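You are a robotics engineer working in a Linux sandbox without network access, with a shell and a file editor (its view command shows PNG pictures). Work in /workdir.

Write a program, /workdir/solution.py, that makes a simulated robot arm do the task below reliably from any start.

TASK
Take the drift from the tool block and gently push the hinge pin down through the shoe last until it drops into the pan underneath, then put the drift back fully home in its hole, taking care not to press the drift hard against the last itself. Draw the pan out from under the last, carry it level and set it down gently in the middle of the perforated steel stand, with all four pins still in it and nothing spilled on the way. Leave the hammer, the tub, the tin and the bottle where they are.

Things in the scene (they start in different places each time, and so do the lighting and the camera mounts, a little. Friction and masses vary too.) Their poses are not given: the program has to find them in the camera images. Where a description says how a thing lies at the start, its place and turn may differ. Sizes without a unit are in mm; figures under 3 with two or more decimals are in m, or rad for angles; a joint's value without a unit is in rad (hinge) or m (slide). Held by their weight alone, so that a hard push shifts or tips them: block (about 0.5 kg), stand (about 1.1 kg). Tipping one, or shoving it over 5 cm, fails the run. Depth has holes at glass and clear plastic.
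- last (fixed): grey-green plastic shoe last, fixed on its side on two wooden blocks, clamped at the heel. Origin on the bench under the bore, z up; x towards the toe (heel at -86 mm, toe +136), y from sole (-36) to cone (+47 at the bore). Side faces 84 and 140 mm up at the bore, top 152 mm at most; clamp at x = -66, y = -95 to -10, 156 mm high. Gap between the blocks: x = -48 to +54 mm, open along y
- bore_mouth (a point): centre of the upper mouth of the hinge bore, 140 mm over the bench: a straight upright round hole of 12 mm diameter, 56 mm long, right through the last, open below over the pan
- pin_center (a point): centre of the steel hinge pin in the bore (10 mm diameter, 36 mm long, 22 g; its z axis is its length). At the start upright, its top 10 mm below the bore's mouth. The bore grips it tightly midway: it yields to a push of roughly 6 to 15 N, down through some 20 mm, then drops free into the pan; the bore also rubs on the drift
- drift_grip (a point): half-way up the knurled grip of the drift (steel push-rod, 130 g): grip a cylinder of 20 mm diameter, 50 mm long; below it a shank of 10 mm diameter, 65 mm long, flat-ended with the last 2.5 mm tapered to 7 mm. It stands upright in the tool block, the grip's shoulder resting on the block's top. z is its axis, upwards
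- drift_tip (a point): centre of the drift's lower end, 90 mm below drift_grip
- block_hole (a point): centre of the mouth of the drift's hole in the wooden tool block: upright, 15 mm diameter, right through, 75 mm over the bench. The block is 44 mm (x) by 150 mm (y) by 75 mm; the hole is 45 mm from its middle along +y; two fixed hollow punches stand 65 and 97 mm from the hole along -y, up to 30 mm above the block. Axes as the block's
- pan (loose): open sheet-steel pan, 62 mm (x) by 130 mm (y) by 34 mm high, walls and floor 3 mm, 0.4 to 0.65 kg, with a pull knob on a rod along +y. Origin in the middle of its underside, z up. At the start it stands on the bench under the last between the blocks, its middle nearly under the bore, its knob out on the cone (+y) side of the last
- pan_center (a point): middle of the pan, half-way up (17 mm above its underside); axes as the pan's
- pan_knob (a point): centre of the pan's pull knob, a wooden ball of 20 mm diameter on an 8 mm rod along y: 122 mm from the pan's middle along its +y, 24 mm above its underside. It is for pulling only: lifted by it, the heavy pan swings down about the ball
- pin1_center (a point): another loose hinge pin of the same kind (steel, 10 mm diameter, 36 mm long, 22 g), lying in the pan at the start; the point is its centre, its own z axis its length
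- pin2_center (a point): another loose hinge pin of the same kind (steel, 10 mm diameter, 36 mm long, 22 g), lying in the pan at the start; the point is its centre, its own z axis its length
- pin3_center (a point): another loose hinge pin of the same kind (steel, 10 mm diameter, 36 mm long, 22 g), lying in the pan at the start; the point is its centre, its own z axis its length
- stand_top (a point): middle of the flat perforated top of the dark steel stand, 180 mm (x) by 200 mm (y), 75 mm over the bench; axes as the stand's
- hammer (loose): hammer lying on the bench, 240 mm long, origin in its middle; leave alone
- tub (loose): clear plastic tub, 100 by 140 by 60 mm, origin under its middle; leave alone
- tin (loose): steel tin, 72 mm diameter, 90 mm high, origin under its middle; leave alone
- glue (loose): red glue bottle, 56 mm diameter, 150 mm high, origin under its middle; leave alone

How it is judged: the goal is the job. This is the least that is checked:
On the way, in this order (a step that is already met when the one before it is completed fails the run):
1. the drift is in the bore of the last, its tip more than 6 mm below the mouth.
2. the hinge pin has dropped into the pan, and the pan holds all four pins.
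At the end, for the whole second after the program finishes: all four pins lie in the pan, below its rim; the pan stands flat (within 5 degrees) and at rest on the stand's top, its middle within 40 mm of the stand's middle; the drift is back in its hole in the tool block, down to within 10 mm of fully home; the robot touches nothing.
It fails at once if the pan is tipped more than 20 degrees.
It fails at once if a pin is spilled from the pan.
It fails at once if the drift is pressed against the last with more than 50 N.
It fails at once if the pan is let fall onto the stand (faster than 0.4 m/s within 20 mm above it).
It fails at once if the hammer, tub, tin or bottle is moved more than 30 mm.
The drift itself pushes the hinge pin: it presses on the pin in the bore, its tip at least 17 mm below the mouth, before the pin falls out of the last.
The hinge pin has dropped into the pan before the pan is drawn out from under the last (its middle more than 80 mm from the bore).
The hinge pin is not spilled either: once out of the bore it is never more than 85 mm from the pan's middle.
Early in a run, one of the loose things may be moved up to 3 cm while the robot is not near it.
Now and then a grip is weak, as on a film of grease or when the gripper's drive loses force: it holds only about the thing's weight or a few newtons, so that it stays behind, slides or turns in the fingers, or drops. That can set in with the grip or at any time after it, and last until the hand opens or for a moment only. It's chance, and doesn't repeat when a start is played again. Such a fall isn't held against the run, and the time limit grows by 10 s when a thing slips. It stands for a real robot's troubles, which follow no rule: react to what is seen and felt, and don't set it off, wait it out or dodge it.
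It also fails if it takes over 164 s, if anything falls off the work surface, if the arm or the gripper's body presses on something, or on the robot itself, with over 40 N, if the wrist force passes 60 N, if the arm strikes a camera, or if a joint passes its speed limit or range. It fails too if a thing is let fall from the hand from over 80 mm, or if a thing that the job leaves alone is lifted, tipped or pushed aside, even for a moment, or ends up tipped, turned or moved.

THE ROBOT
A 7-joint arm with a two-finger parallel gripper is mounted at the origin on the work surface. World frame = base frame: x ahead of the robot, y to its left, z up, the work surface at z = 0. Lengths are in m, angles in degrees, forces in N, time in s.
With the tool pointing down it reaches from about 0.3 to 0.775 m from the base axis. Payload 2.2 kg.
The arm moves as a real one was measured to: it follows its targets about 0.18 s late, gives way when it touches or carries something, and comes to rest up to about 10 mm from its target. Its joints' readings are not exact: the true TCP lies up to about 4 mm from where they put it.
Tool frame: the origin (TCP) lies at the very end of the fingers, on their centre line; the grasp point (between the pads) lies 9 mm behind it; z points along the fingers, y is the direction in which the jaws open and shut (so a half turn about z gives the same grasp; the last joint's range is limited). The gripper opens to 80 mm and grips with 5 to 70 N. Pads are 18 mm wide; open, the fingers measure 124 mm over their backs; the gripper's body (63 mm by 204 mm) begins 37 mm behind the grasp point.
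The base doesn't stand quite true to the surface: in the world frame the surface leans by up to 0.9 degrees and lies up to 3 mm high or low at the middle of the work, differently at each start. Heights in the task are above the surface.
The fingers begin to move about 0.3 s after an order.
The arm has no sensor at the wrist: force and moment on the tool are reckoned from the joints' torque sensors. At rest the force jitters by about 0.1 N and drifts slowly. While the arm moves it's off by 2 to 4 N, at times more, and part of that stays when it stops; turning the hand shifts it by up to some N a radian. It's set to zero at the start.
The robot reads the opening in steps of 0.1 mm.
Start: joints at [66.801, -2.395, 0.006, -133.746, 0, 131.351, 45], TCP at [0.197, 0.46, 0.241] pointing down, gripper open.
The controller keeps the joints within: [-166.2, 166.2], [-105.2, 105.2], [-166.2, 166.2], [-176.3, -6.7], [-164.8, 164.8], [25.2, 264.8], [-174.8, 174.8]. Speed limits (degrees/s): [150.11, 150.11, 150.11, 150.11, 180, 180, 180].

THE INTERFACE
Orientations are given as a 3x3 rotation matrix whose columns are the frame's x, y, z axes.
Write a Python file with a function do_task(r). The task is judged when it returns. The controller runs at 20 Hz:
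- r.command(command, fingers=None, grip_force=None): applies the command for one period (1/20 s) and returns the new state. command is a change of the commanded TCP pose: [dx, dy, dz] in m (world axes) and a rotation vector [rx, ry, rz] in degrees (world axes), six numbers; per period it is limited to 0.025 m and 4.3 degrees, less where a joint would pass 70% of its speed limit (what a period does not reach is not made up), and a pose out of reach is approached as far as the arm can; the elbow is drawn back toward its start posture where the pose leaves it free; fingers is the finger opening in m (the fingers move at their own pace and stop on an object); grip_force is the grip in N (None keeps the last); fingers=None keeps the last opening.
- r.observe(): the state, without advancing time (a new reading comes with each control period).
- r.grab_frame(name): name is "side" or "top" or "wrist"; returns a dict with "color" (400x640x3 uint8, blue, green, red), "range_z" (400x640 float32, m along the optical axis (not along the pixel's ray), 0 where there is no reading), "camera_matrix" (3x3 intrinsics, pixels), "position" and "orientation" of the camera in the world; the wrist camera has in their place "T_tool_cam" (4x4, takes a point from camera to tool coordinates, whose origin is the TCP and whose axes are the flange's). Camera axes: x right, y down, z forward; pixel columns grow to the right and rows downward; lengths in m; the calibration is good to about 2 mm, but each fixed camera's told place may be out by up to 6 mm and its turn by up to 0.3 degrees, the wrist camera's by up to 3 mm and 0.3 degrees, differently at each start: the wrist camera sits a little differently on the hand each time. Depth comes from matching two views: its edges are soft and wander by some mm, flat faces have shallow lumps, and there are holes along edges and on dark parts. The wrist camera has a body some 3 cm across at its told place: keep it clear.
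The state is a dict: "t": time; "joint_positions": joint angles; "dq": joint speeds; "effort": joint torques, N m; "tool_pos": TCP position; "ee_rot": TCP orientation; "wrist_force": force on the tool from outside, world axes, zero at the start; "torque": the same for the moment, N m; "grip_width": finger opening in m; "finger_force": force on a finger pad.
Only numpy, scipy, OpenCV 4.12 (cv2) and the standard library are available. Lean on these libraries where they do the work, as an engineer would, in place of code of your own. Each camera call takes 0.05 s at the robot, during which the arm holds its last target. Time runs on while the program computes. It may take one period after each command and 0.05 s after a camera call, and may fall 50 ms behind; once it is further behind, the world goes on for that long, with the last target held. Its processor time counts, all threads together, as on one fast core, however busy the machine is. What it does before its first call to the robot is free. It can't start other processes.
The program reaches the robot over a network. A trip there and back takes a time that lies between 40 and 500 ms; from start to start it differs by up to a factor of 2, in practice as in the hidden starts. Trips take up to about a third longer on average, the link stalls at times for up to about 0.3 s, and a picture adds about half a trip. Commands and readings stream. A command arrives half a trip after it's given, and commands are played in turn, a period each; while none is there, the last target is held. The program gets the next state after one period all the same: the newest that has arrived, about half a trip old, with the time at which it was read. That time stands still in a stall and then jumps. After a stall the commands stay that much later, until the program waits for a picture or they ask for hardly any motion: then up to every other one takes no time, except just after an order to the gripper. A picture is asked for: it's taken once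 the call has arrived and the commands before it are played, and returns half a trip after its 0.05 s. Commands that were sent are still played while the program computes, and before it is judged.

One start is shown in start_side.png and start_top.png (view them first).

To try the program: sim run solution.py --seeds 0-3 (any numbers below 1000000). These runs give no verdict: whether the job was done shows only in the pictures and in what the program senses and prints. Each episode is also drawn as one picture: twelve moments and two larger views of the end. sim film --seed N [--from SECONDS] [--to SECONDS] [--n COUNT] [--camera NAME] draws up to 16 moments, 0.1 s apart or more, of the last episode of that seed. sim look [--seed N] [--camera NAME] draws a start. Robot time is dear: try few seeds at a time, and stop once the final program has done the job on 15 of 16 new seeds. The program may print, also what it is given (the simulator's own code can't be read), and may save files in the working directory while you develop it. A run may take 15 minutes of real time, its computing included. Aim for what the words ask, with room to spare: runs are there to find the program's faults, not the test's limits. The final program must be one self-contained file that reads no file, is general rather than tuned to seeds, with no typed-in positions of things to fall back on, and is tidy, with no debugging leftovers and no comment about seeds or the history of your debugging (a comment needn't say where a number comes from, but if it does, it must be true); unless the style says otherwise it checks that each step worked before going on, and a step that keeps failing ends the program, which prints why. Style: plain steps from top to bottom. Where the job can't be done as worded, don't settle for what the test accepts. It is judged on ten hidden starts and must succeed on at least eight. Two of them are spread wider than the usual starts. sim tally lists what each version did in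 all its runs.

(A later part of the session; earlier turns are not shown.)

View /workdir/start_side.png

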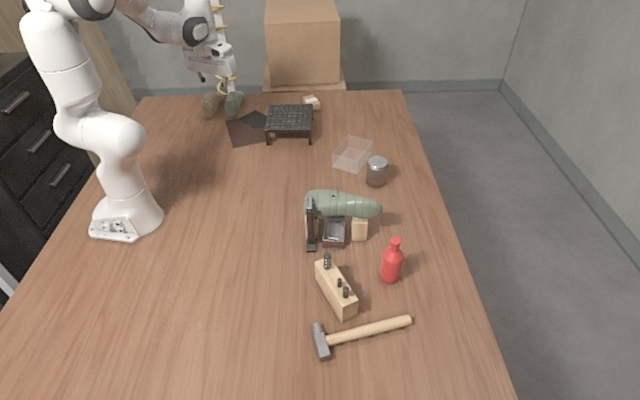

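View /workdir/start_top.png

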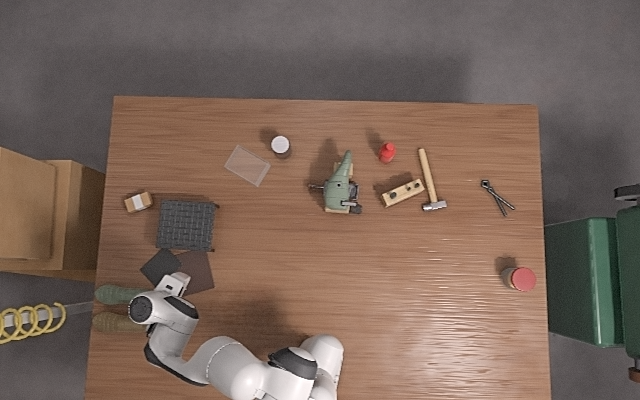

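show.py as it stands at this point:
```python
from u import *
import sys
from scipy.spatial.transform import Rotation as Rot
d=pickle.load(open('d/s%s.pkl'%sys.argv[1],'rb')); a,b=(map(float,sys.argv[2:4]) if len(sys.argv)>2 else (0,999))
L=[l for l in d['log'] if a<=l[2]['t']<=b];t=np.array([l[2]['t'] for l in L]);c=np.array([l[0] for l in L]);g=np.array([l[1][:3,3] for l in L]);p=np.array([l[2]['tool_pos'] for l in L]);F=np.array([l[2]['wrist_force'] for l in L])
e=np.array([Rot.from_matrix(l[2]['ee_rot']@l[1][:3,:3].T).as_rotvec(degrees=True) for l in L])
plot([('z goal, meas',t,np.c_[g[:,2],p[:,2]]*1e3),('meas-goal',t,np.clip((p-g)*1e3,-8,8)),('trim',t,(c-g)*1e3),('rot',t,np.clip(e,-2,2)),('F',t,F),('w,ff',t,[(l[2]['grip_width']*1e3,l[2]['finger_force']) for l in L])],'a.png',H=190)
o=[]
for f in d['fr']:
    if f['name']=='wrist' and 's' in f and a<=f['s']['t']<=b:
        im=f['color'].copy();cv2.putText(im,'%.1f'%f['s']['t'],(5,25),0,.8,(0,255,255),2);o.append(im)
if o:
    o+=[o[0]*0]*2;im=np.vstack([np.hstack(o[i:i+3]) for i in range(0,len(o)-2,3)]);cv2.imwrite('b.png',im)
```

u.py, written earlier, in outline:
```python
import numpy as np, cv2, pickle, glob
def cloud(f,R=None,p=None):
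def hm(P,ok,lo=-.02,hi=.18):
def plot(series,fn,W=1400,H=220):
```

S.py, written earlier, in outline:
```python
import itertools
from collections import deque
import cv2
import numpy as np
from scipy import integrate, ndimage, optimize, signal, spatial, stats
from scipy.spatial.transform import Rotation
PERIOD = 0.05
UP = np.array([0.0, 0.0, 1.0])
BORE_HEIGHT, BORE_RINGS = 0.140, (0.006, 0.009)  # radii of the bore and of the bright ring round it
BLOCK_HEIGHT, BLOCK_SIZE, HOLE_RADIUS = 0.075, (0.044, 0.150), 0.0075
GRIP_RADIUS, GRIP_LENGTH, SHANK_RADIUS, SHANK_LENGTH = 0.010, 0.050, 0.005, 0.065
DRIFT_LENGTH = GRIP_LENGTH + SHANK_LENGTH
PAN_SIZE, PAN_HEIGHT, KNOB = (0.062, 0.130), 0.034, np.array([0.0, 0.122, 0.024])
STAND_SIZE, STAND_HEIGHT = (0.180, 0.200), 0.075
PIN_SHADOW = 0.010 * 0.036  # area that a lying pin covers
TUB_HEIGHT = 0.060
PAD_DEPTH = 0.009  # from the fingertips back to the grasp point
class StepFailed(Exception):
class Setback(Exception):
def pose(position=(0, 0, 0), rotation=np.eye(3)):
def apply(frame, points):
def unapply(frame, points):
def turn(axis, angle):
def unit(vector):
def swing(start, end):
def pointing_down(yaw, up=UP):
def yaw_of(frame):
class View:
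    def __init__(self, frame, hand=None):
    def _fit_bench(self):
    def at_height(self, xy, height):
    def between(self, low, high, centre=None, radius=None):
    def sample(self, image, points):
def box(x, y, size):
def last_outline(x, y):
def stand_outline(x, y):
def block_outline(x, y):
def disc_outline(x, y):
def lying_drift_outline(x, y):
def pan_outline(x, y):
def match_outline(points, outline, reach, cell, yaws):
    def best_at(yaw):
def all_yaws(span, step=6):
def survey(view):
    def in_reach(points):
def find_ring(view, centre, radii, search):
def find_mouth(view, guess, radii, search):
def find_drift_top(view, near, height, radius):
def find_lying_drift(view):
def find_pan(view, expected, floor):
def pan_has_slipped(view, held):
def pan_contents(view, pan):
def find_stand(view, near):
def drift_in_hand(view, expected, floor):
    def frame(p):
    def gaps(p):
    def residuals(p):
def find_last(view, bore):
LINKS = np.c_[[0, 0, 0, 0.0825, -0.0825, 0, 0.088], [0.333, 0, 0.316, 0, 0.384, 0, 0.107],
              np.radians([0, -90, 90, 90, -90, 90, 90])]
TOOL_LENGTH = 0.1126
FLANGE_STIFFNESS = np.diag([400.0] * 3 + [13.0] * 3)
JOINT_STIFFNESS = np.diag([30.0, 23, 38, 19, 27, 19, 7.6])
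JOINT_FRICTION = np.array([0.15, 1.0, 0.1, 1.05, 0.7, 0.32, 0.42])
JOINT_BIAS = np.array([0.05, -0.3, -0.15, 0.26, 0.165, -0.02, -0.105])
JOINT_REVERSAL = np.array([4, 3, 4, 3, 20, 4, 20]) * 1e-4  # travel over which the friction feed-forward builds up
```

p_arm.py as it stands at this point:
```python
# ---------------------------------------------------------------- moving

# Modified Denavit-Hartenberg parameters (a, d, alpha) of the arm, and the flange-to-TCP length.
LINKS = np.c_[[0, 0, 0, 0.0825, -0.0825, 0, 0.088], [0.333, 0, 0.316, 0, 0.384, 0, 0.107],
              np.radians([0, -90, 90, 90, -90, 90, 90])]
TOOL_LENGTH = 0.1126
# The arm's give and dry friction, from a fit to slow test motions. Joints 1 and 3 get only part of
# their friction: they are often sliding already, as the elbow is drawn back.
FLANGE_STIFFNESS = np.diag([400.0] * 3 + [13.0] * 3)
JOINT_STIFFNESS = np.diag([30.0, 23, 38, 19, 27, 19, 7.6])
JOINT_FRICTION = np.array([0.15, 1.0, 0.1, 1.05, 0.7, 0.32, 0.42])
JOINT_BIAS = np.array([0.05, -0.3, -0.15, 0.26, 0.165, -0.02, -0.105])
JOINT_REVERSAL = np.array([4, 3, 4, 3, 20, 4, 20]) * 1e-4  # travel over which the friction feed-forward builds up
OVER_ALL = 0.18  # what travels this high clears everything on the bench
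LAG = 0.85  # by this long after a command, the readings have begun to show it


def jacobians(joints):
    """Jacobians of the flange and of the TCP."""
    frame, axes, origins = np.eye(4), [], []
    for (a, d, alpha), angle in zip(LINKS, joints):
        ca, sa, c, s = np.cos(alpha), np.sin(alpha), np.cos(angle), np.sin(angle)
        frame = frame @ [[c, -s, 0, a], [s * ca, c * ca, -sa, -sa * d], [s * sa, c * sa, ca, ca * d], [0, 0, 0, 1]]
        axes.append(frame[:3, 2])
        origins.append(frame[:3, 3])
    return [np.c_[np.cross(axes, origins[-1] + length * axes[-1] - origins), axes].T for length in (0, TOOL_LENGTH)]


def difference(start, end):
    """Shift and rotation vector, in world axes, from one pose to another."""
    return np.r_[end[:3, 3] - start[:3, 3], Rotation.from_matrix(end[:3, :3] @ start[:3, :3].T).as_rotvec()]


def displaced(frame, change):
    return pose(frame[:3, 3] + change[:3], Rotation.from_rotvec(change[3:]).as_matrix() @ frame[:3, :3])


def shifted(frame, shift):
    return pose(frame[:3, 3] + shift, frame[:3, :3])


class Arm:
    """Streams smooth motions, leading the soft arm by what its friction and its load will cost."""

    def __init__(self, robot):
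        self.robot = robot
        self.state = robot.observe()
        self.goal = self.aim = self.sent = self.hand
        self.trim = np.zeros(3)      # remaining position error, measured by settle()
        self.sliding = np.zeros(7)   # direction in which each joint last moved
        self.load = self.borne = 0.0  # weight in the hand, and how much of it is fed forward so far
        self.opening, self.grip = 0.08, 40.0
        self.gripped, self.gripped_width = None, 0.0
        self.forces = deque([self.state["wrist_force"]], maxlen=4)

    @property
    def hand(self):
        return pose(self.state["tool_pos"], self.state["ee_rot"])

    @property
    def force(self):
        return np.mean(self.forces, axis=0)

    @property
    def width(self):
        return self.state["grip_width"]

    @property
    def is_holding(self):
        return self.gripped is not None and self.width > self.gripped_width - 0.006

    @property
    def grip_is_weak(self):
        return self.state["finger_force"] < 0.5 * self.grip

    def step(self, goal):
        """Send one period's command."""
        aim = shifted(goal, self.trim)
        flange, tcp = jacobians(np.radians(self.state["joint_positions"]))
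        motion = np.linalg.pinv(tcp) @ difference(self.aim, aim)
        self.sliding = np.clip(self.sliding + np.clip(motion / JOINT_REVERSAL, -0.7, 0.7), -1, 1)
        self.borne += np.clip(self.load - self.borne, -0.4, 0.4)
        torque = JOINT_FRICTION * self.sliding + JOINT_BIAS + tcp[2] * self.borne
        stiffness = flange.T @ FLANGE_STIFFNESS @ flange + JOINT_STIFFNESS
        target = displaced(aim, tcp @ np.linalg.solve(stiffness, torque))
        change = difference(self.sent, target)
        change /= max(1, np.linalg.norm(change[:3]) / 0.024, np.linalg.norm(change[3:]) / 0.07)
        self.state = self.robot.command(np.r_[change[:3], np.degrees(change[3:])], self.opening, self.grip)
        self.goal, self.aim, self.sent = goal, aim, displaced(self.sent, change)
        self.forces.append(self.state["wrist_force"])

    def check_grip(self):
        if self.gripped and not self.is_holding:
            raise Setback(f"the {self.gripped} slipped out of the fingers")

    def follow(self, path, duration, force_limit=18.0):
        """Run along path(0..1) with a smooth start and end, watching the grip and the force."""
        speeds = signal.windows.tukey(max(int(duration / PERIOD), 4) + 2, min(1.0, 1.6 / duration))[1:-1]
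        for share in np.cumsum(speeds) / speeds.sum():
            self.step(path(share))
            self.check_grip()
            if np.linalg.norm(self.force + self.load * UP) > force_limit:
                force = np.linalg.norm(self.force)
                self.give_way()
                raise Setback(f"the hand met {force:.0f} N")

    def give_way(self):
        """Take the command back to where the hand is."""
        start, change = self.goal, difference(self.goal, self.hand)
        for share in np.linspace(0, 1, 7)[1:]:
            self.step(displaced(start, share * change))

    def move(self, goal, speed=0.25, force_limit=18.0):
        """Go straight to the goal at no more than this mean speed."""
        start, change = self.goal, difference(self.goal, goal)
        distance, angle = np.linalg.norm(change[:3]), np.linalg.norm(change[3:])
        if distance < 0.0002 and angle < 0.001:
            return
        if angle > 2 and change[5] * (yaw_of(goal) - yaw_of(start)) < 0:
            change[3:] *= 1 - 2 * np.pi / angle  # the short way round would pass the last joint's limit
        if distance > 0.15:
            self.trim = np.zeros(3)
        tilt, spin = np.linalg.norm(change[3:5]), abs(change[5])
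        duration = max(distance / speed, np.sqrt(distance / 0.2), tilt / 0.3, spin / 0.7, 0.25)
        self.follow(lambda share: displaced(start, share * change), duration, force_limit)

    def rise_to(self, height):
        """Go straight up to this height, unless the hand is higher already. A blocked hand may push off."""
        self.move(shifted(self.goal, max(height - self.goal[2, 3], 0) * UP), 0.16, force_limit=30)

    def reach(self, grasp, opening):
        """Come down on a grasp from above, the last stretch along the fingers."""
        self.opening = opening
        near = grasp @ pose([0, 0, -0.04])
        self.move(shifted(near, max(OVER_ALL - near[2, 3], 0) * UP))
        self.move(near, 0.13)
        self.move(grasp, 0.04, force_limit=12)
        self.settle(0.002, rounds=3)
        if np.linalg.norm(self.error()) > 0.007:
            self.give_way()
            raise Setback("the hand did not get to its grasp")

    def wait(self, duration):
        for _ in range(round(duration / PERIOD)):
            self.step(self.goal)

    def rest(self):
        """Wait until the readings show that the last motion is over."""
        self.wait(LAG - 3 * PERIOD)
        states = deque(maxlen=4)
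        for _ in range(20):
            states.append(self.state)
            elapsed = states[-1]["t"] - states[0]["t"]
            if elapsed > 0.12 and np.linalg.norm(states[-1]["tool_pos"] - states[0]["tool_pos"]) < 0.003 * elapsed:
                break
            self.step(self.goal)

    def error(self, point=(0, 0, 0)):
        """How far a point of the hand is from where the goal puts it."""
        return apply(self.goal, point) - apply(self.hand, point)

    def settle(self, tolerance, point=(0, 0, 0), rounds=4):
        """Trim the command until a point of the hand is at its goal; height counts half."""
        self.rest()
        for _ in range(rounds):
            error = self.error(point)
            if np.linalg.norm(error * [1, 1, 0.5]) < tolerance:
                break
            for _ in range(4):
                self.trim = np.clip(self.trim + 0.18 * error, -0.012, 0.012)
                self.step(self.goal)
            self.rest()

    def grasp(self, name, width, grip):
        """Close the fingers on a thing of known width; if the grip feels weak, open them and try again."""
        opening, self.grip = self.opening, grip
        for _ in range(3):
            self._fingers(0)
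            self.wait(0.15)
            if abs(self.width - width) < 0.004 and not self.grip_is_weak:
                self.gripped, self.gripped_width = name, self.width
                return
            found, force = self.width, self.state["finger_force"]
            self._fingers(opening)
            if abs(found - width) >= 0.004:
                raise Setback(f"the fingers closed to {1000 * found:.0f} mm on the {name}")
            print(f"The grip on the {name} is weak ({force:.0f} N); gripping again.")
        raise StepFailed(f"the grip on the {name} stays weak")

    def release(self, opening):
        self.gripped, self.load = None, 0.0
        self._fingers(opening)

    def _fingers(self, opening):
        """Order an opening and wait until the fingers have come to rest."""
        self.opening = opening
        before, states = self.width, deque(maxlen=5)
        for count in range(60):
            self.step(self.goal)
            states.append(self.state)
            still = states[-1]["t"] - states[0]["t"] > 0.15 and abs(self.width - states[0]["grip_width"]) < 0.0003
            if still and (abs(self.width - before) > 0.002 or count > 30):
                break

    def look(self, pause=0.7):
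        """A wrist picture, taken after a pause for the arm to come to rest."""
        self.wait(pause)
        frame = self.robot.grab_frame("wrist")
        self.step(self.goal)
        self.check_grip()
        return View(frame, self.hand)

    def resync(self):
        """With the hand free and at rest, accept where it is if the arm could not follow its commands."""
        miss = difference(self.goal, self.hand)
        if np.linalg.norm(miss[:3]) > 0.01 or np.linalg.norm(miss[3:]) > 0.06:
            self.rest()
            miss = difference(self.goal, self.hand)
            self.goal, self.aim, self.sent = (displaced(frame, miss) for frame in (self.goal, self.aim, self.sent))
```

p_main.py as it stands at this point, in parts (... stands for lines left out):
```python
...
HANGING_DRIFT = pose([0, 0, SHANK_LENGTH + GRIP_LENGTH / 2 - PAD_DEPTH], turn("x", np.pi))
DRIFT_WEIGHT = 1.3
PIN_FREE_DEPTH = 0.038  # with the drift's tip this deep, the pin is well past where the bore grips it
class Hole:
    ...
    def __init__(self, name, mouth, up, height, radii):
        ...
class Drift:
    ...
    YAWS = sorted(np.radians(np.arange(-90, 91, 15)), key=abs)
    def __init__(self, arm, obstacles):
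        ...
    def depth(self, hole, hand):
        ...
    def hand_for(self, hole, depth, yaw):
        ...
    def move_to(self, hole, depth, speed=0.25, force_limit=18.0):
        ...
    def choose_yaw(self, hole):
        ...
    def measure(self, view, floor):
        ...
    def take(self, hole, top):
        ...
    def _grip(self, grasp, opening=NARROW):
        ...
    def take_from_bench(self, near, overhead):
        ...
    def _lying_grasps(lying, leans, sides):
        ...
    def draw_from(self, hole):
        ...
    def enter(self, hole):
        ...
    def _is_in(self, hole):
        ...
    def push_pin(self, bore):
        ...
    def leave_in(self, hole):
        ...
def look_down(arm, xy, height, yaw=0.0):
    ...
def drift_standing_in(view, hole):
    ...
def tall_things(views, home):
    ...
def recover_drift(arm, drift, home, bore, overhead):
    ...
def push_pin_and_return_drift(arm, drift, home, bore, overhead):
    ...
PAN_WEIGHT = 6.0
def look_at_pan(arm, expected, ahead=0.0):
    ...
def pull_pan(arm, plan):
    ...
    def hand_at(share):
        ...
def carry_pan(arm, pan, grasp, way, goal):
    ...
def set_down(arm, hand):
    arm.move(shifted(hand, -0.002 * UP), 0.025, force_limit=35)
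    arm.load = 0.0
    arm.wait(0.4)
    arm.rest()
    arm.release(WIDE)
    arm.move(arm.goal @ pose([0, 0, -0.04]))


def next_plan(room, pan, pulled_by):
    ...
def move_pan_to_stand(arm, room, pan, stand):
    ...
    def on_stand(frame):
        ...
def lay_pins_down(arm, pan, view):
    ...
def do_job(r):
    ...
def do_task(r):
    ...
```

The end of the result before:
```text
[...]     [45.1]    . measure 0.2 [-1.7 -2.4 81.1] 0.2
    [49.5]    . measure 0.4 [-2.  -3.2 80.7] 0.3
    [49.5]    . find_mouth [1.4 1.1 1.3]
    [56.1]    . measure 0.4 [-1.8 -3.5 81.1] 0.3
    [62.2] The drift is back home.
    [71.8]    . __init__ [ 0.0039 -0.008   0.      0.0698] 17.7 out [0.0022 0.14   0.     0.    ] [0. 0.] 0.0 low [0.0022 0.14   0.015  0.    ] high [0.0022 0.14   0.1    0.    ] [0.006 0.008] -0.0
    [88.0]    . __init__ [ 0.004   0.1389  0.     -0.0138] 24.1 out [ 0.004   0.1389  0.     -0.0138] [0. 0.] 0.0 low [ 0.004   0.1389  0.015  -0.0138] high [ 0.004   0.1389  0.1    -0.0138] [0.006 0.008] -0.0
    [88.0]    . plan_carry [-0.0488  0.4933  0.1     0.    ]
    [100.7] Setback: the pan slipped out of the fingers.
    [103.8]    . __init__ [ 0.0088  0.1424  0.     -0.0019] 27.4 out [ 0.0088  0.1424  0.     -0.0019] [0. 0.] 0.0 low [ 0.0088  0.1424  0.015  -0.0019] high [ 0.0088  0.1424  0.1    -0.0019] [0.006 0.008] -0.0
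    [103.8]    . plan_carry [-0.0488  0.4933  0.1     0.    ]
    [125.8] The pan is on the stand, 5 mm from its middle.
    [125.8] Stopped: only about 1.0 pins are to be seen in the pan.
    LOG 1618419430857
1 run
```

```bash
cd /workdir; python3 show.py 16 85 130; cp b.png c.png; python3 show.py 13 112 170
```

View /workdir/a.png

View /workdir/b.png

View /workdir/c.png

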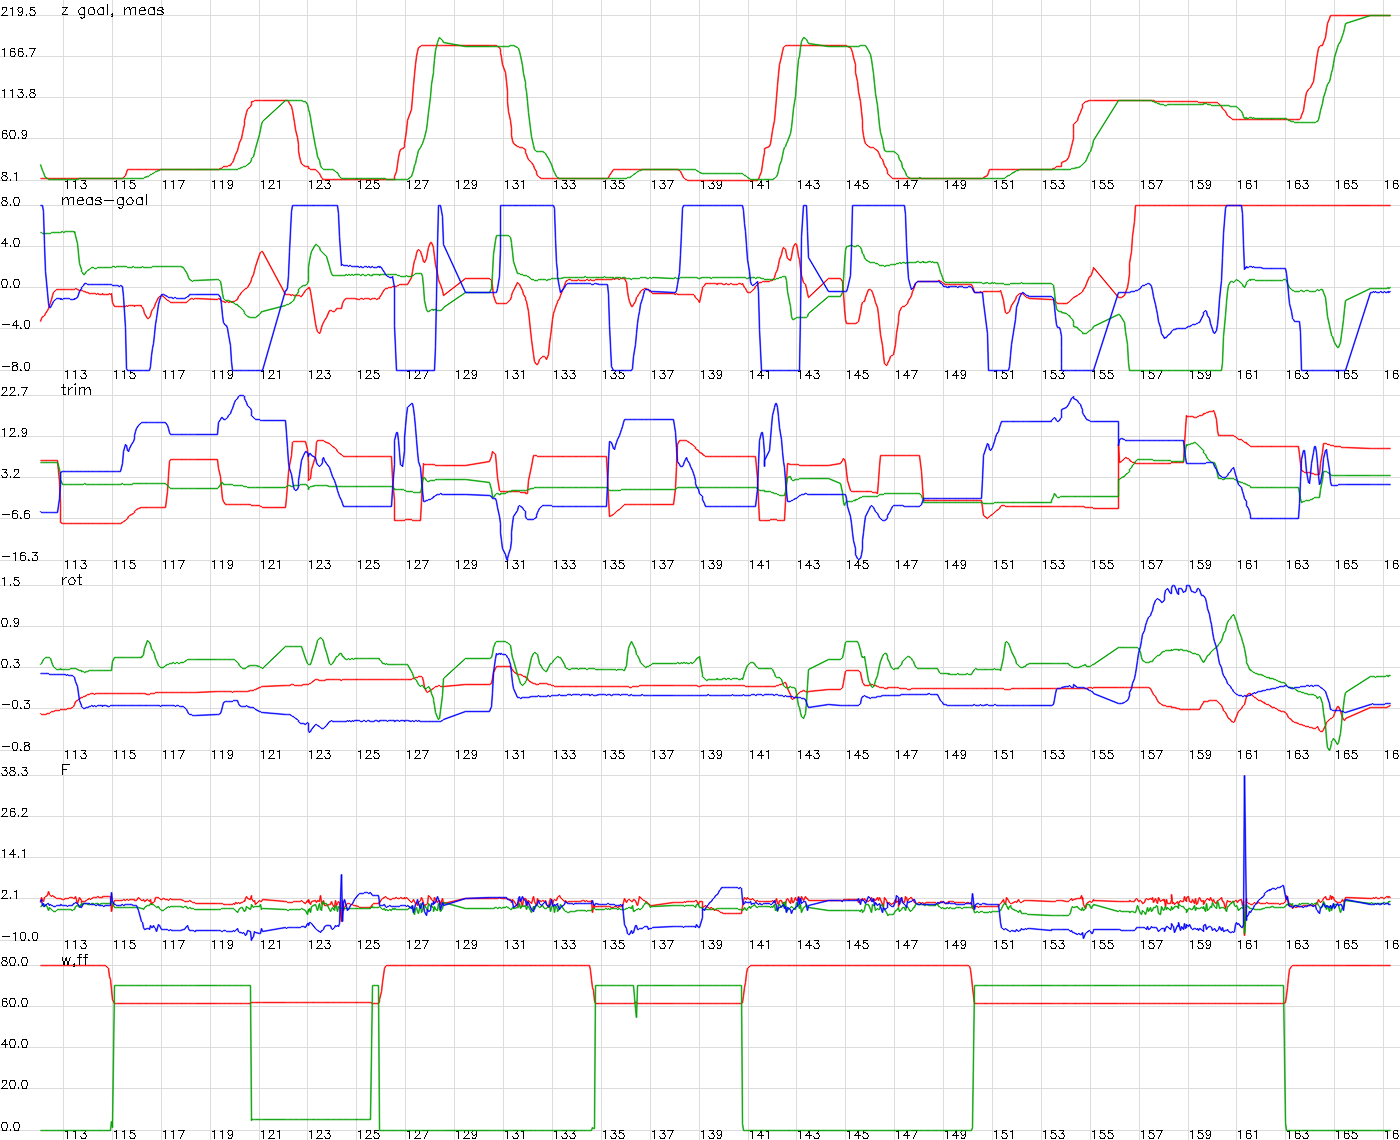

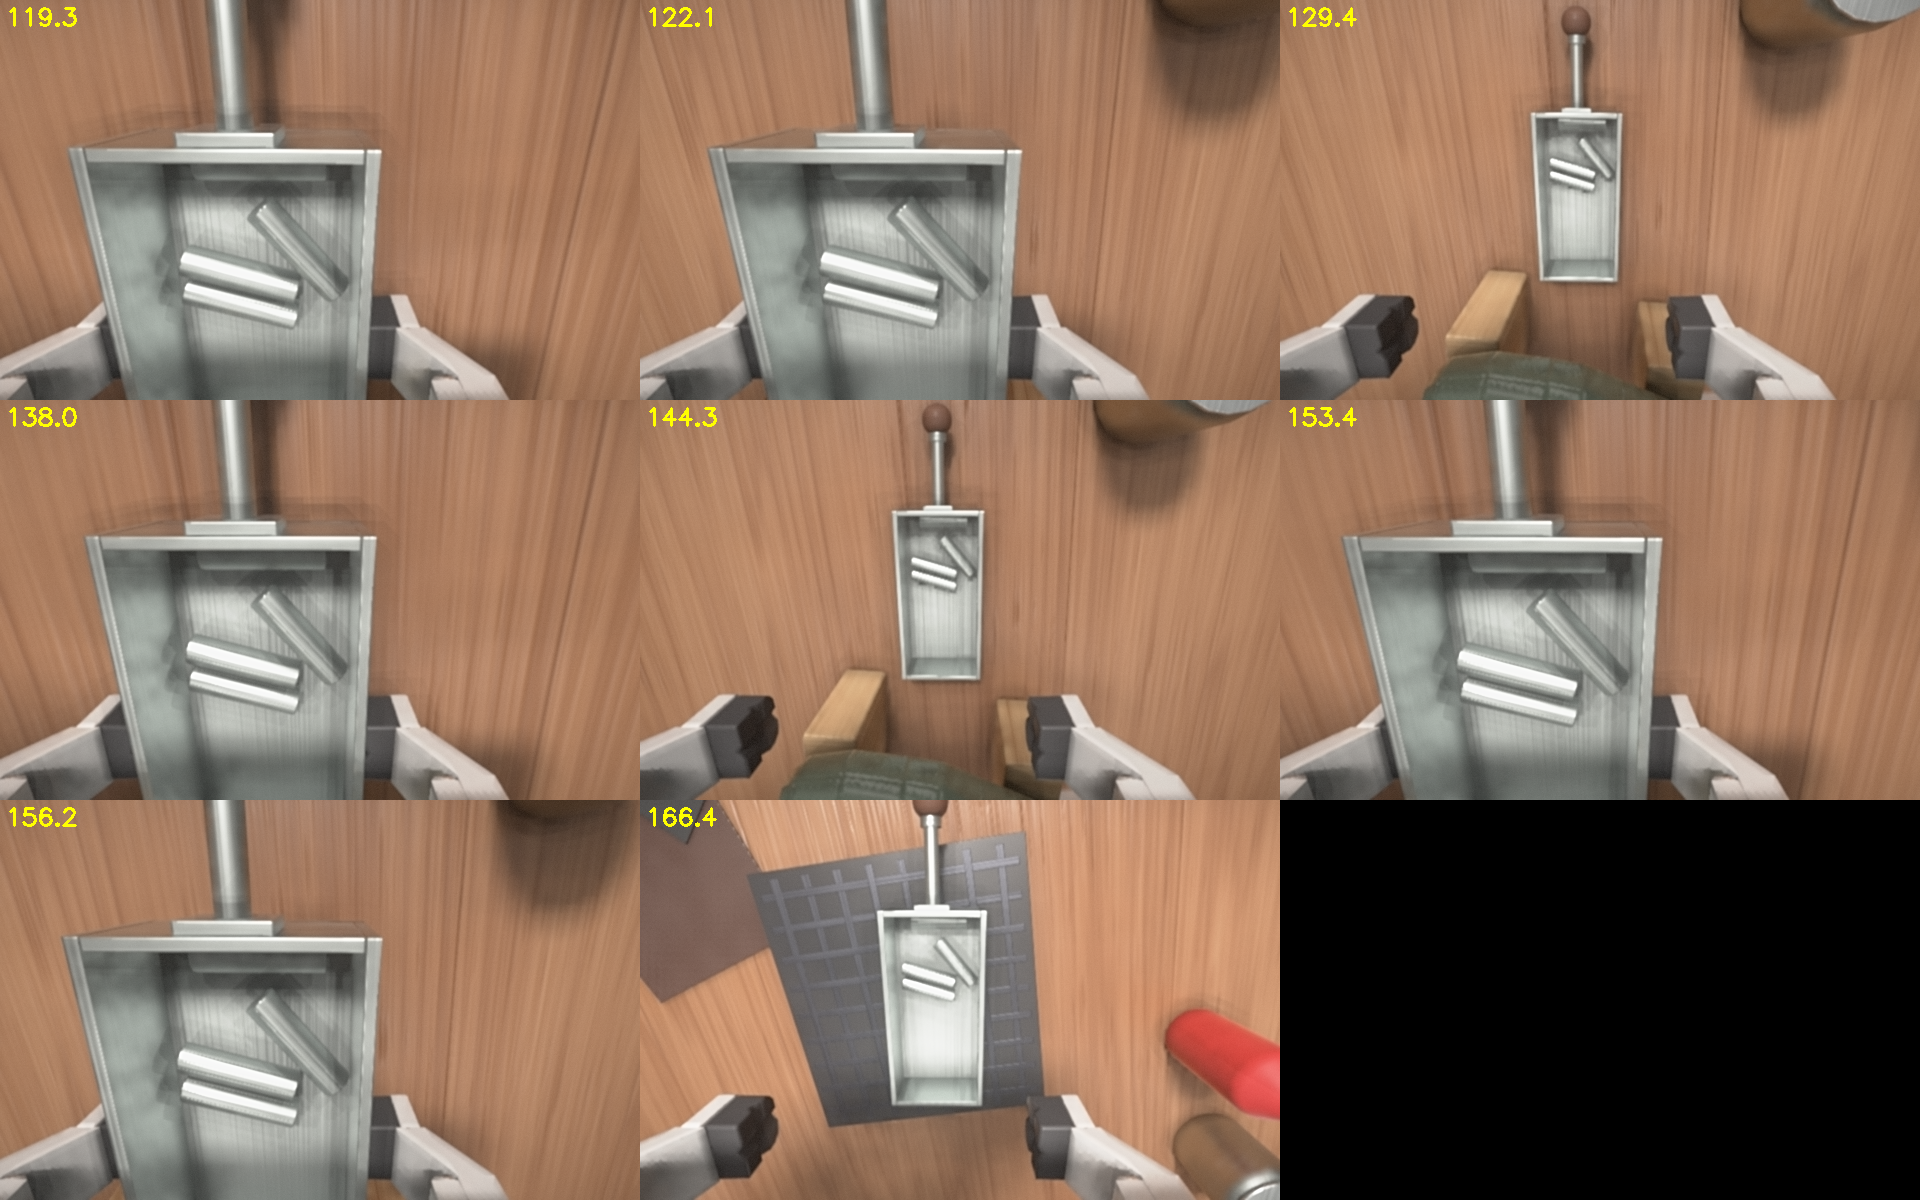

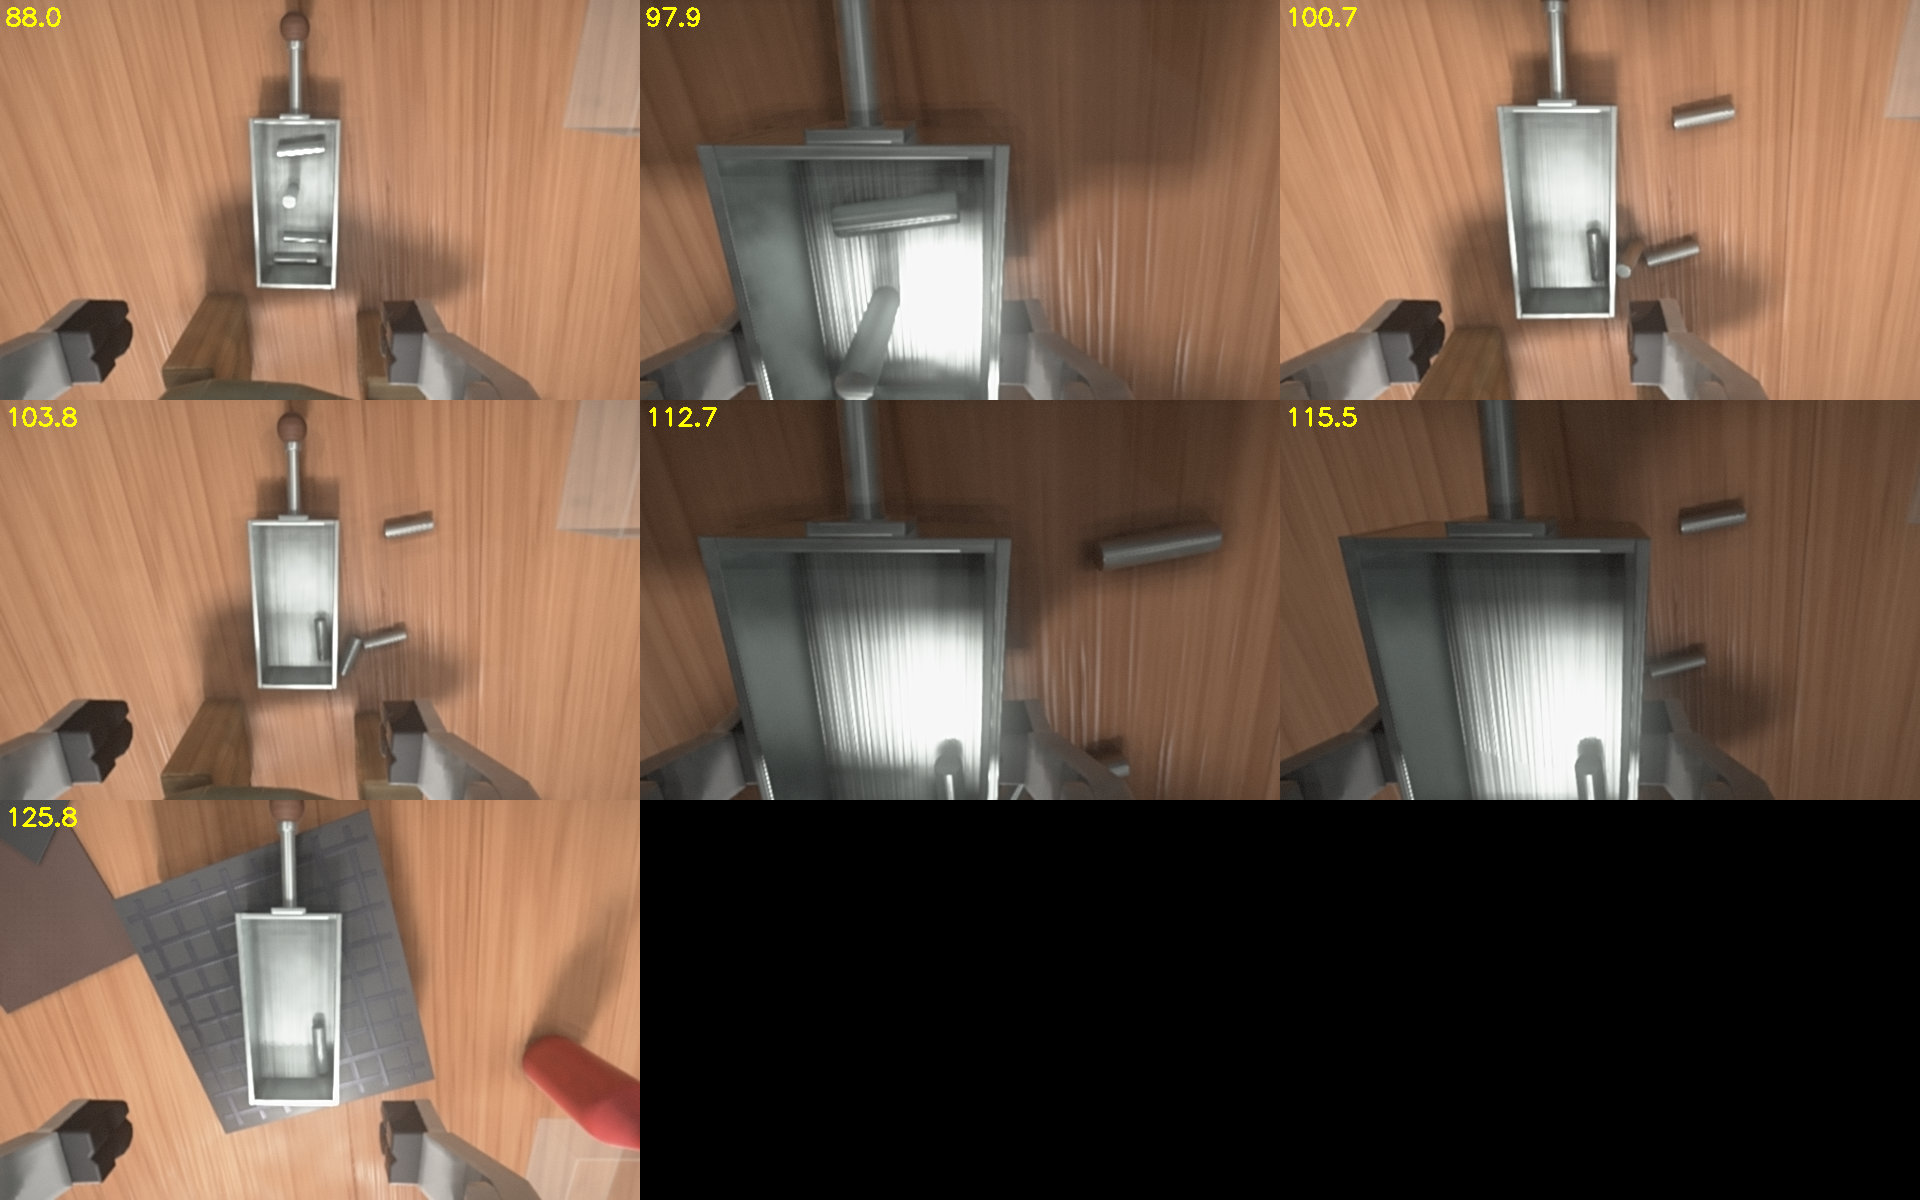

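```bash
cd /workdir; python3 -c "
from u import *
L=pickle.load(open('d/s13.pkl','rb'))['log']
for l in L[::4]:
    if 153<l[2]['t']<168 : print(round(l[2]['t'],2),l[1][:3,3],l[0],l[2]['tool_pos'],l[2]['joint_positions'].round(),l[2]['wrist_force'].round(1))
"
```

```text
153.4 [0.6257 0.0224 0.022 ] [0.622  0.0196 0.0384] [0.6245 0.0228 0.0212] [   2.   40.   -0. -109.   -0.  148.  -41.] [ 1.3 -3.  -7.1]
153.57 [0.6259 0.0242 0.024 ] [0.6223 0.0234 0.0412] [0.6245 0.0228 0.0212] [   2.   40.   -0. -109.   -0.  148.  -41.] [ 1.3 -2.9 -7. ]
153.79 [0.626  0.0251 0.0253] [0.6223 0.0237 0.0423] [0.6245 0.0228 0.0212] [   2.   40.   -0. -109.   -0.  148.  -41.] [ 1.5 -2.9 -6.9]
153.82 [0.626  0.0252 0.0307] [0.6223 0.0239 0.0498] [0.6245 0.0228 0.0211] [   2.   40.   -0. -109.   -0.  148.  -41.] [ 1.5 -2.9 -7. ]
154.2 [0.626  0.0256 0.0454] [0.6223 0.0244 0.0669] [0.6247 0.0228 0.0219] [   2.   40.   -0. -109.   -0.  148.  -41.] [ 1.8 -2.  -7.6]
154.32 [0.626  0.0263 0.0675] [0.6223 0.025  0.0897] [0.625  0.0228 0.0231] [   2.   39.   -0. -109.   -0.  148.  -40.] [ 1.7 -0.5 -7.9]
154.53 [0.626  0.0269 0.0896] [0.6222 0.0256 0.1105] [0.6253 0.0228 0.0246] [   2.   39.   -0. -109.   -0.  148.  -40.] [ 2.1 -0.8 -8.2]
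154.7 [0.626  0.0273 0.1043] [0.6222 0.026  0.1229] [0.6256 0.0228 0.0279] [   2.   39.   -0. -109.   -0.  147.  -40.] [ 2.4 -0.8 -7.9]
154.98 [0.626  0.0274 0.1097] [0.6221 0.0261 0.1263] [0.627  0.0232 0.0439] [   2.   37.   -0. -109.   -0.  146.  -40.] [ 1.2  0.4 -7.2]
155.13 [0.626  0.0274 0.11  ] [0.6219 0.0261 0.1263] [0.6278 0.0236 0.0581] [   2.   35.   -0. -109.   -0.  144.  -40.] [ 1.9  0.  -7.3]
156.21 [0.6259 0.0275 0.11  ] [0.6328 0.0303 0.1222] [0.625  0.0248 0.1095] [   3.   29.   -0. -110.   -0.  139.  -40.] [ 1.2 -1.5 -7. ]
156.51 [0.625  0.0303 0.11  ] [0.6327 0.0345 0.122 ] [0.6249 0.0248 0.1095] [   3.   29.   -0. -110.   -0.  139.  -40.] [ 1.1 -1.8 -7.1]
156.67 [0.6214 0.0408 0.1099] [0.6284 0.0464 0.1219] [0.6249 0.0248 0.1095] [   3.   29.   -0. -110.   -0.  139.  -40.] [ 1.4 -1.7 -7.3]
156.89 [0.615  0.0598 0.1098] [0.6215 0.067  0.1218] [0.625  0.0257 0.1095] [   3.   29.   -0. -110.   -0.  139.  -40.] [ 2.  -1.2 -6.3]
157.1 [0.6071 0.0832 0.1097] [0.6135 0.0906 0.1217] [0.6253 0.0303 0.1097] [   3.   29.   -0. -110.   -0.  139.  -39.] [ 1.3 -2.7 -6.2]
157.3 [0.5991 0.1069 0.1095] [0.6054 0.1143 0.1216] [0.625  0.0392 0.1098] [   4.   29.   -0. -110.   -0.  139.  -39.] [ 2.1 -1.5 -7.1]
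157.49 [0.591  0.1306 0.1094] [0.5974 0.1379 0.1214] [0.6235 0.0556 0.1095] [   5.   29.   -0. -110.   -0.  139.  -37.] [ 1.7 -1.8 -6. ]
157.72 [0.583  0.1543 0.1092] [0.5894 0.1615 0.1213] [0.6191 0.0767 0.1071] [   7.   29.   -0. -111.   -0.  140.  -34.] [ 1.2 -0.  -6.3]
157.93 [0.575  0.178  0.1091] [0.5815 0.1852 0.1211] [0.6137 0.0961 0.1047] [   9.   29.   -0. -111.   -1.  140.  -32.] [ 1.6 -0.3 -6.7]
158.07 [0.5669 0.2017 0.109 ] [0.5735 0.2088 0.121 ] [0.6083 0.1135 0.1041] [  11.   29.    0. -112.   -1.  140.  -30.] [-0.1 -0.2 -6.7]
158.32 [0.5589 0.2254 0.1088] [0.5655 0.2324 0.1208] [0.5979 0.1446 0.1045] [  13.   29.    1. -113.   -1.  141.  -26.] [ 1.9 -0.6 -6. ]
158.46 [0.5509 0.2491 0.1087] [0.5575 0.2561 0.1207] [0.592  0.1613 0.1046] [  15.   28.    1. -113.   -1.  141.  -24.] [ 0.3 -0.2 -7.7]
158.68 [0.5428 0.2728 0.1085] [0.5496 0.2797 0.1205] [0.5831 0.1864 0.1045] [  17.   28.    1. -113.   -1.  141.  -21.] [ 1.4  0.  -7.2]
158.9 [0.5348 0.2965 0.1084] [0.5496 0.3062 0.1163] [0.5737 0.2129 0.1045] [  19.   28.    1. -113.   -2.  141.  -18.] [ 1.6 -1.  -6.6]
159.05 [0.5268 0.3202 0.1082] [0.5443 0.3312 0.1148] [0.5669 0.2303 0.1045] [  21.   28.    1. -113.   -2.  141.  -16.] [ 1.3 -0.8 -5.5]
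159.31 [0.5187 0.3439 0.1081] [0.5362 0.3553 0.1146] [0.5541 0.2596 0.1045] [  24.   28.    2. -113.   -2.  141.  -13.] [ 2.2 -1.4 -6.7]
159.47 [0.5113 0.3658 0.108 ] [0.5291 0.3762 0.1145] [0.5452 0.278  0.1046] [  25.   28.    2. -113.   -2.  141.  -10.] [ 2.5 -0.9 -6.8]
159.7 [0.5063 0.3808 0.1079] [0.5246 0.3893 0.1145] [0.5381 0.3039 0.1056] [  28.   29.    2. -112.   -2.  140.   -8.] [ 1.5 -1.6 -5.6]
159.91 [0.5041 0.387  0.1078] [0.5229 0.394  0.1145] [0.5331 0.3289 0.1044] [  30.   30.    2. -110.   -2.  139.   -5.] [ 2.5 -0.3 -6. ]
160.09 [0.5039 0.3878 0.1078] [0.5224 0.3944 0.1137] [0.526  0.3508 0.1033] [  32.   31.    2. -108.   -2.  139.   -3.] [ 1.1 -0.2 -6.8]
160.3 [0.5039 0.3878 0.1044] [0.517  0.3907 0.1081] [0.5186 0.3721 0.1033] [  34.   32.    2. -107.   -2.  138.   -0.] [ 1.8 -0.9 -6.1]
160.52 [0.5041 0.3878 0.0954] [0.5173 0.3906 0.0986] [0.5146 0.3851 0.1031] [  35.   33.    2. -106.   -2.  138.    1.] [-0.7 -1.1 -7.3]
160.72 [0.5042 0.3878 0.0875] [0.5174 0.3906 0.0921] [0.5142 0.3884 0.1029] [  35.   33.    2. -105.   -2.  138.    1.] [ 1.1  0.5 -7.7]
160.89 [0.5042 0.3878 0.0855] [0.5172 0.3905 0.0903] [0.5143 0.3884 0.1024] [  35.   33.    2. -105.   -2.  138.    1.] [ 1.2  0.1 -7.5]
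161.07 [0.5042 0.3878 0.0855] [0.5165 0.39   0.0871] [0.5147 0.3884 0.0993] [  35.   33.    2. -105.   -2.  138.    1.] [ 1.4 -1.5 -5.2]
161.32 [0.5042 0.3878 0.0855] [0.5158 0.3895 0.0838] [0.5146 0.3878 0.0872] [  35.   34.    2. -106.   -2.  140.    1.] [-8.7 -8.1 38.3]
161.51 [0.5042 0.3878 0.0855] [0.515  0.389  0.0806] [0.5155 0.3886 0.0875] [  35.   34.    2. -106.   -2.  140.    1.] [ 0.7 -0.8 -1.8]
161.64 [0.5042 0.3878 0.0855] [0.5147 0.3887 0.079 ] [0.5156 0.3885 0.0875] [  35.   34.    2. -106.   -2.  140.    1.] [ 0.4 -1.1 -1. ]
161.82 [0.5042 0.3878 0.0855] [0.5147 0.3887 0.079 ] [0.5156 0.3885 0.0875] [  36.   34.    2. -106.   -2.  140.    1.] [ 0.5 -1.   0.8]
162.11 [0.5042 0.3878 0.0855] [0.5147 0.3887 0.079 ] [0.5155 0.3885 0.0874] [  36.   34.    1. -106.   -2.  140.    1.] [ 0.7 -0.7  3.4]
162.28 [0.5042 0.3878 0.0855] [0.5147 0.3887 0.079 ] [0.5155 0.3885 0.0874] [  36.   34.    1. -106.   -2.  140.    1.] [ 0.7 -0.5  4.4]
162.52 [0.5042 0.3878 0.0855] [0.5147 0.3887 0.079 ] [0.5155 0.3885 0.0873] [  36.   34.    1. -106.   -2.  140.    1.] [ 0.7 -0.4  5. ]
162.71 [0.5042 0.3878 0.0855] [0.5147 0.3887 0.079 ] [0.5155 0.3885 0.0873] [  36.   34.    1. -106.   -2.  140.    1.] [ 0.6 -0.4  5.2]
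162.92 [0.5042 0.3878 0.0855] [0.5147 0.3887 0.079 ] [0.5155 0.3885 0.0874] [  36.   34.    1. -106.   -2.  140.    1.] [ 0.6 -0.6  6.1]
163.12 [0.5042 0.3878 0.0855] [0.5147 0.3887 0.079 ] [0.5158 0.388  0.085 ] [  36.   35.    1. -106.   -2.  141.    1.] [1.4 0.  0.4]
163.28 [0.5042 0.3878 0.0855] [0.5147 0.3887 0.079 ] [0.5158 0.3875 0.0825] [  36.   35.    1. -106.   -2.  141.    1.] [-0.8  0.3 -0.6]
163.52 [0.5042 0.3878 0.0855] [0.5147 0.3887 0.079 ] [0.5159 0.3874 0.0822] [  36.   35.    1. -106.   -2.  141.    1.] [-0.1  0.1 -0.1]
163.7 [0.5041 0.3878 0.0969] [0.5087 0.3852 0.1064] [0.5159 0.3874 0.0822] [  36.   35.    1. -106.   -2.  141.    1.] [ 0.   0.6 -0.5]
163.91 [0.5038 0.3878 0.1245] [0.5081 0.3856 0.1264] [0.516  0.3874 0.0823] [  36.   35.    1. -106.   -2.  141.    1.] [0.  0.5 0.2]
164.12 [0.5037 0.3878 0.1349] [0.5078 0.3859 0.1439] [0.516  0.3873 0.0822] [  36.   35.    1. -106.   -2.  141.    1.] [ 0.1  0.5 -0.1]
164.29 [0.5037 0.3878 0.1707] [0.5077 0.3861 0.1772] [0.5162 0.3875 0.0836] [  36.   35.    1. -106.   -2.  141.    1.] [ 1.   0.7 -1.4]
164.5 [0.5038 0.3879 0.181 ] [0.5128 0.3905 0.1856] [0.5171 0.3877 0.1066] [  36.   32.    1. -106.   -2.  138.    1.] [ 1.5 -0.3  0.1]
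164.71 [0.5046 0.3906 0.2083] [0.5157 0.3951 0.2161] [0.5175 0.3878 0.1299] [  36.   30.    1. -106.   -2.  136.    1.] [ 1.9  0.2 -0.3]
164.88 [0.5049 0.3918 0.2195] [0.5156 0.3955 0.2208] [0.5161 0.3871 0.1463] [  36.   28.    1. -106.   -1.  134.    1.] [ 1.8 -1.3 -0.7]
165.11 [0.5049 0.3918 0.2195] [0.5154 0.3955 0.2209] [0.5142 0.386  0.1779] [  36.   25.    1. -106.   -1.  131.    1.] [0.9 0.5 0.7]
165.31 [0.5049 0.3918 0.2195] [0.5152 0.3954 0.221 ] [0.5153 0.3879 0.1931] [  36.   24.    1. -104.   -1.  129.    1.] [ 1.9 -0.4 -0.5]
165.44 [0.5049 0.3918 0.2195] [0.5151 0.3954 0.2211] [0.517  0.3905 0.2083] [  36.   24.    1. -103.   -1.  126.    1.] [2.4 1.4 2. ]
166.59 [0.5049 0.3918 0.2195] [0.515  0.3953 0.2211] [0.5169 0.3917 0.2191] [  36.   23.    1. -102.   -0.  125.    1.] [2.4 0.7 0.5]
166.75 [0.5049 0.3918 0.2195] [0.515  0.3953 0.2211] [0.5169 0.3917 0.2191] [  36.   23.    1. -102.   -0.  125.    1.] [2.2 0.8 0.6]
167.0 [0.5049 0.3918 0.2195] [0.515  0.3953 0.2211] [0.517  0.3916 0.2191] [  36.   23.    1. -102.   -0.  125.    1.] [2.2 0.8 0.5]
167.18 [0.5049 0.3918 0.2195] [0.515  0.3953 0.2211] [0.5169 0.3917 0.2191] [  36.   23.    1. -102.   -0.  125.    1.] [2.6 1.1 0.5]
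```

```bash
cd /workdir; python3 -c "
from u import *
d=pickle.load(open('d/s13.pkl','rb'));L=d['log']
for f in d['fr']:
    if f['name']=='wrist':
        i=[k for k,l in enumerate(L) if l[2] is f['s']][0];l=L[i]
        print(round(l[2]['t'],1),'meas-goal',((l[2]['tool_pos']-l[1][:3,3])*1e3).round(1),'cmd-goal',((l[0]-l[1][:3,3])*1e3).round(1))
"
```

```text
5.6 meas-goal [ 2.1  1.3 -2.4] cmd-goal [ 6.1 -0.4  0. ]
8.6 meas-goal [0.2 0.1 0.3] cmd-goal [-5.9  1.4  2.6]
17.6 meas-goal [-0.5 -0.5  3.2] cmd-goal [-7.3  0.7  7.4]
21.5 meas-goal [ 0.7 -0.4 -1.1] cmd-goal [ 0.5 -1.  -0.6]
29.4 meas-goal [0.8 0.6 1.6] cmd-goal [ 0.4  1.4 -1.4]
35.4 meas-goal [ 0.1  2.2 -0.8] cmd-goal [-4.8  5.8  0.7]
44.0 meas-goal [2.4 2.4 5.9] cmd-goal [-0.1  0.6  0. ]
45.8 meas-goal [2.7 2.  3.5] cmd-goal [1.1 0.1 8.5]
50.2 meas-goal [ 1.4  0.8 -4.3] cmd-goal [ 0.9  0.6 -0.6]
56.5 meas-goal [ 0.3  0.5 -0. ] cmd-goal [-0.3 -1.  -0.7]
62.6 meas-goal [-2.3  0.3  4.1] cmd-goal [-0.9 -2.8  5.5]
68.2 meas-goal [ 3.3 -1.6 -1.6] cmd-goal [4.8 3.3 0.5]
71.5 meas-goal [-10.5  -2.4   3.8] cmd-goal [-5.6  0.7  1.7]
92.2 meas-goal [ 0.6 -0.3 -2.2] cmd-goal [-5.3  2.5  0.1]
108.7 meas-goal [-0.5  2.8 -1. ] cmd-goal [-8.6  5.8  2.2]
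119.3 meas-goal [-1.1  0.8 -0.7] cmd-goal [ 7.5  0.6 13.4]
122.1 meas-goal [-0.7 -1.7 -0.3] cmd-goal [-3.9  0.9 16.6]
129.4 meas-goal [ 0.9 -0.5 -0.4] cmd-goal [ 6.   2.7 -0.8]
138.0 meas-goal [-0.6  0.9 -0.5] cmd-goal [-3.2  0.3 16.8]
144.3 meas-goal [ 0.9 -0.8 -0.4] cmd-goal [ 6.   3.  -0.8]
153.4 meas-goal [-1.1  0.4 -0.9] cmd-goal [-3.6 -2.8 16.4]
156.2 meas-goal [-1.  -2.6 -0.5] cmd-goal [-4.1 -1.3 16.3]
166.4 meas-goal [12.  -0.1 -0.4] cmd-goal [10.1  3.6  1.6]
```

```bash
cd /workdir; sed -i 's/np.linalg.norm(miss\[:3\]) > 0.01 or np.linalg.norm(miss\[3:\]) > 0.06/np.linalg.norm(miss[:3]) > 0.018 or np.linalg.norm(miss[3:]) > 0.08/; s/0.18 \* error, -0.012, 0.012/0.18 * error, -0.018, 0.018/' p_arm.py
sed -i 's/-0.002 \* UP), 0.025, force_limit=35/-0.002 * UP), 0.013, force_limit=35/' p_main.py
cat p_head.py p_see.py p_arm.py p_plan.py p_main.py > S.py; python3 -c "
from u import *
import S
d=pickle.load(open('d/s14.pkl','rb'));f=d['fr'][-1];v=S.View(f,S.pose(f['s']['tool_pos'],f['s']['ee_rot']));ly=S.find_lying_drift(v)
cv2.imwrite('a.png',np.hstack([f['color'],hm(wcloud(f),f['range_z']>0)]))
ob=v.between(.03,.17)[::9]
for g in S.Drift._lying_grasps(ly,[0,-.35,.35,-.7,.7],[s+k for k in (0,.35,-.35,.7,-.7) for s in (0,np.pi)]): print(round(S.yaw_of(g),2),g[:3,2].round(2),round(S.hand_room(g,ob)*1e3,1),end=' | ')
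"
```

View /workdir/a.png

```text
1.74 [ 0.01 -0.02 -1.  ] 0.0 | 1.74 [ 0.07 -0.35 -0.93] 0.0 | 1.74 [-0.05  0.32 -0.95] 0.0 | 1.73 [ 0.12 -0.65 -0.75] 0.0 | 1.75 [-0.1   0.62 -0.78] 0.0 | -1.4 [ 0.01 -0.02 -1.  ] 0.0 | -1.4 [-0.05  0.32 -0.95] 0.0 | -1.41 [ 0.07 -0.35 -0.93] 0.0 | -1.4 [-0.1   0.62 -0.78] 0.0 | -1.41 [ 0.12 -0.65 -0.75] 0.0 | -1.05 [ 0.01 -0.02 -1.  ] 0.0 | -1.05 [-0.16  0.28 -0.95] 0.0 | -1.05 [ 0.18 -0.31 -0.93] 0.0 | -1.05 [-0.31  0.55 -0.78] 0.0 | -1.05 [ 0.33 -0.57 -0.75] 0.0 | 1.39 [ 0.01 -0.02 -1.  ] 0.0 | 1.38 [-0.05 -0.35 -0.93] 0.0 | 1.39 [ 0.07  0.32 -0.94] 0.0 | 1.38 [-0.11 -0.65 -0.76] 0.0 | 1.4 [ 0.13  0.62 -0.77] 0.0 | -1.75 [ 0.01 -0.02 -1.  ] 0.0 | -1.75 [ 0.07  0.32 -0.94] 0.0 | -1.76 [-0.05 -0.35 -0.93] 0.0 | -1.74 [ 0.13  0.62 -0.77] 0.0 | -1.77 [-0.11 -0.65 -0.76] 0.0 | -0.7 [ 0.01 -0.02 -1.  ] 0.0 | -0.71 [-0.25  0.21 -0.95] 0.0 | -0.7 [ 0.27 -0.24 -0.93] 0.0 | -0.71 [-0.48  0.4  -0.78] 0.0 | -0.7 [ 0.5  -0.43 -0.75] 0.0 | 1.04 [ 0.01 -0.02 -1.  ] 0.0 | 1.03 [-0.16 -0.31 -0.94] 0.0 | 1.05 [ 0.19  0.28 -0.94] 0.0 | 1.02 [-0.32 -0.57 -0.76] 0.0 | 1.05 [ 0.34  0.54 -0.77] 0.0 |
```

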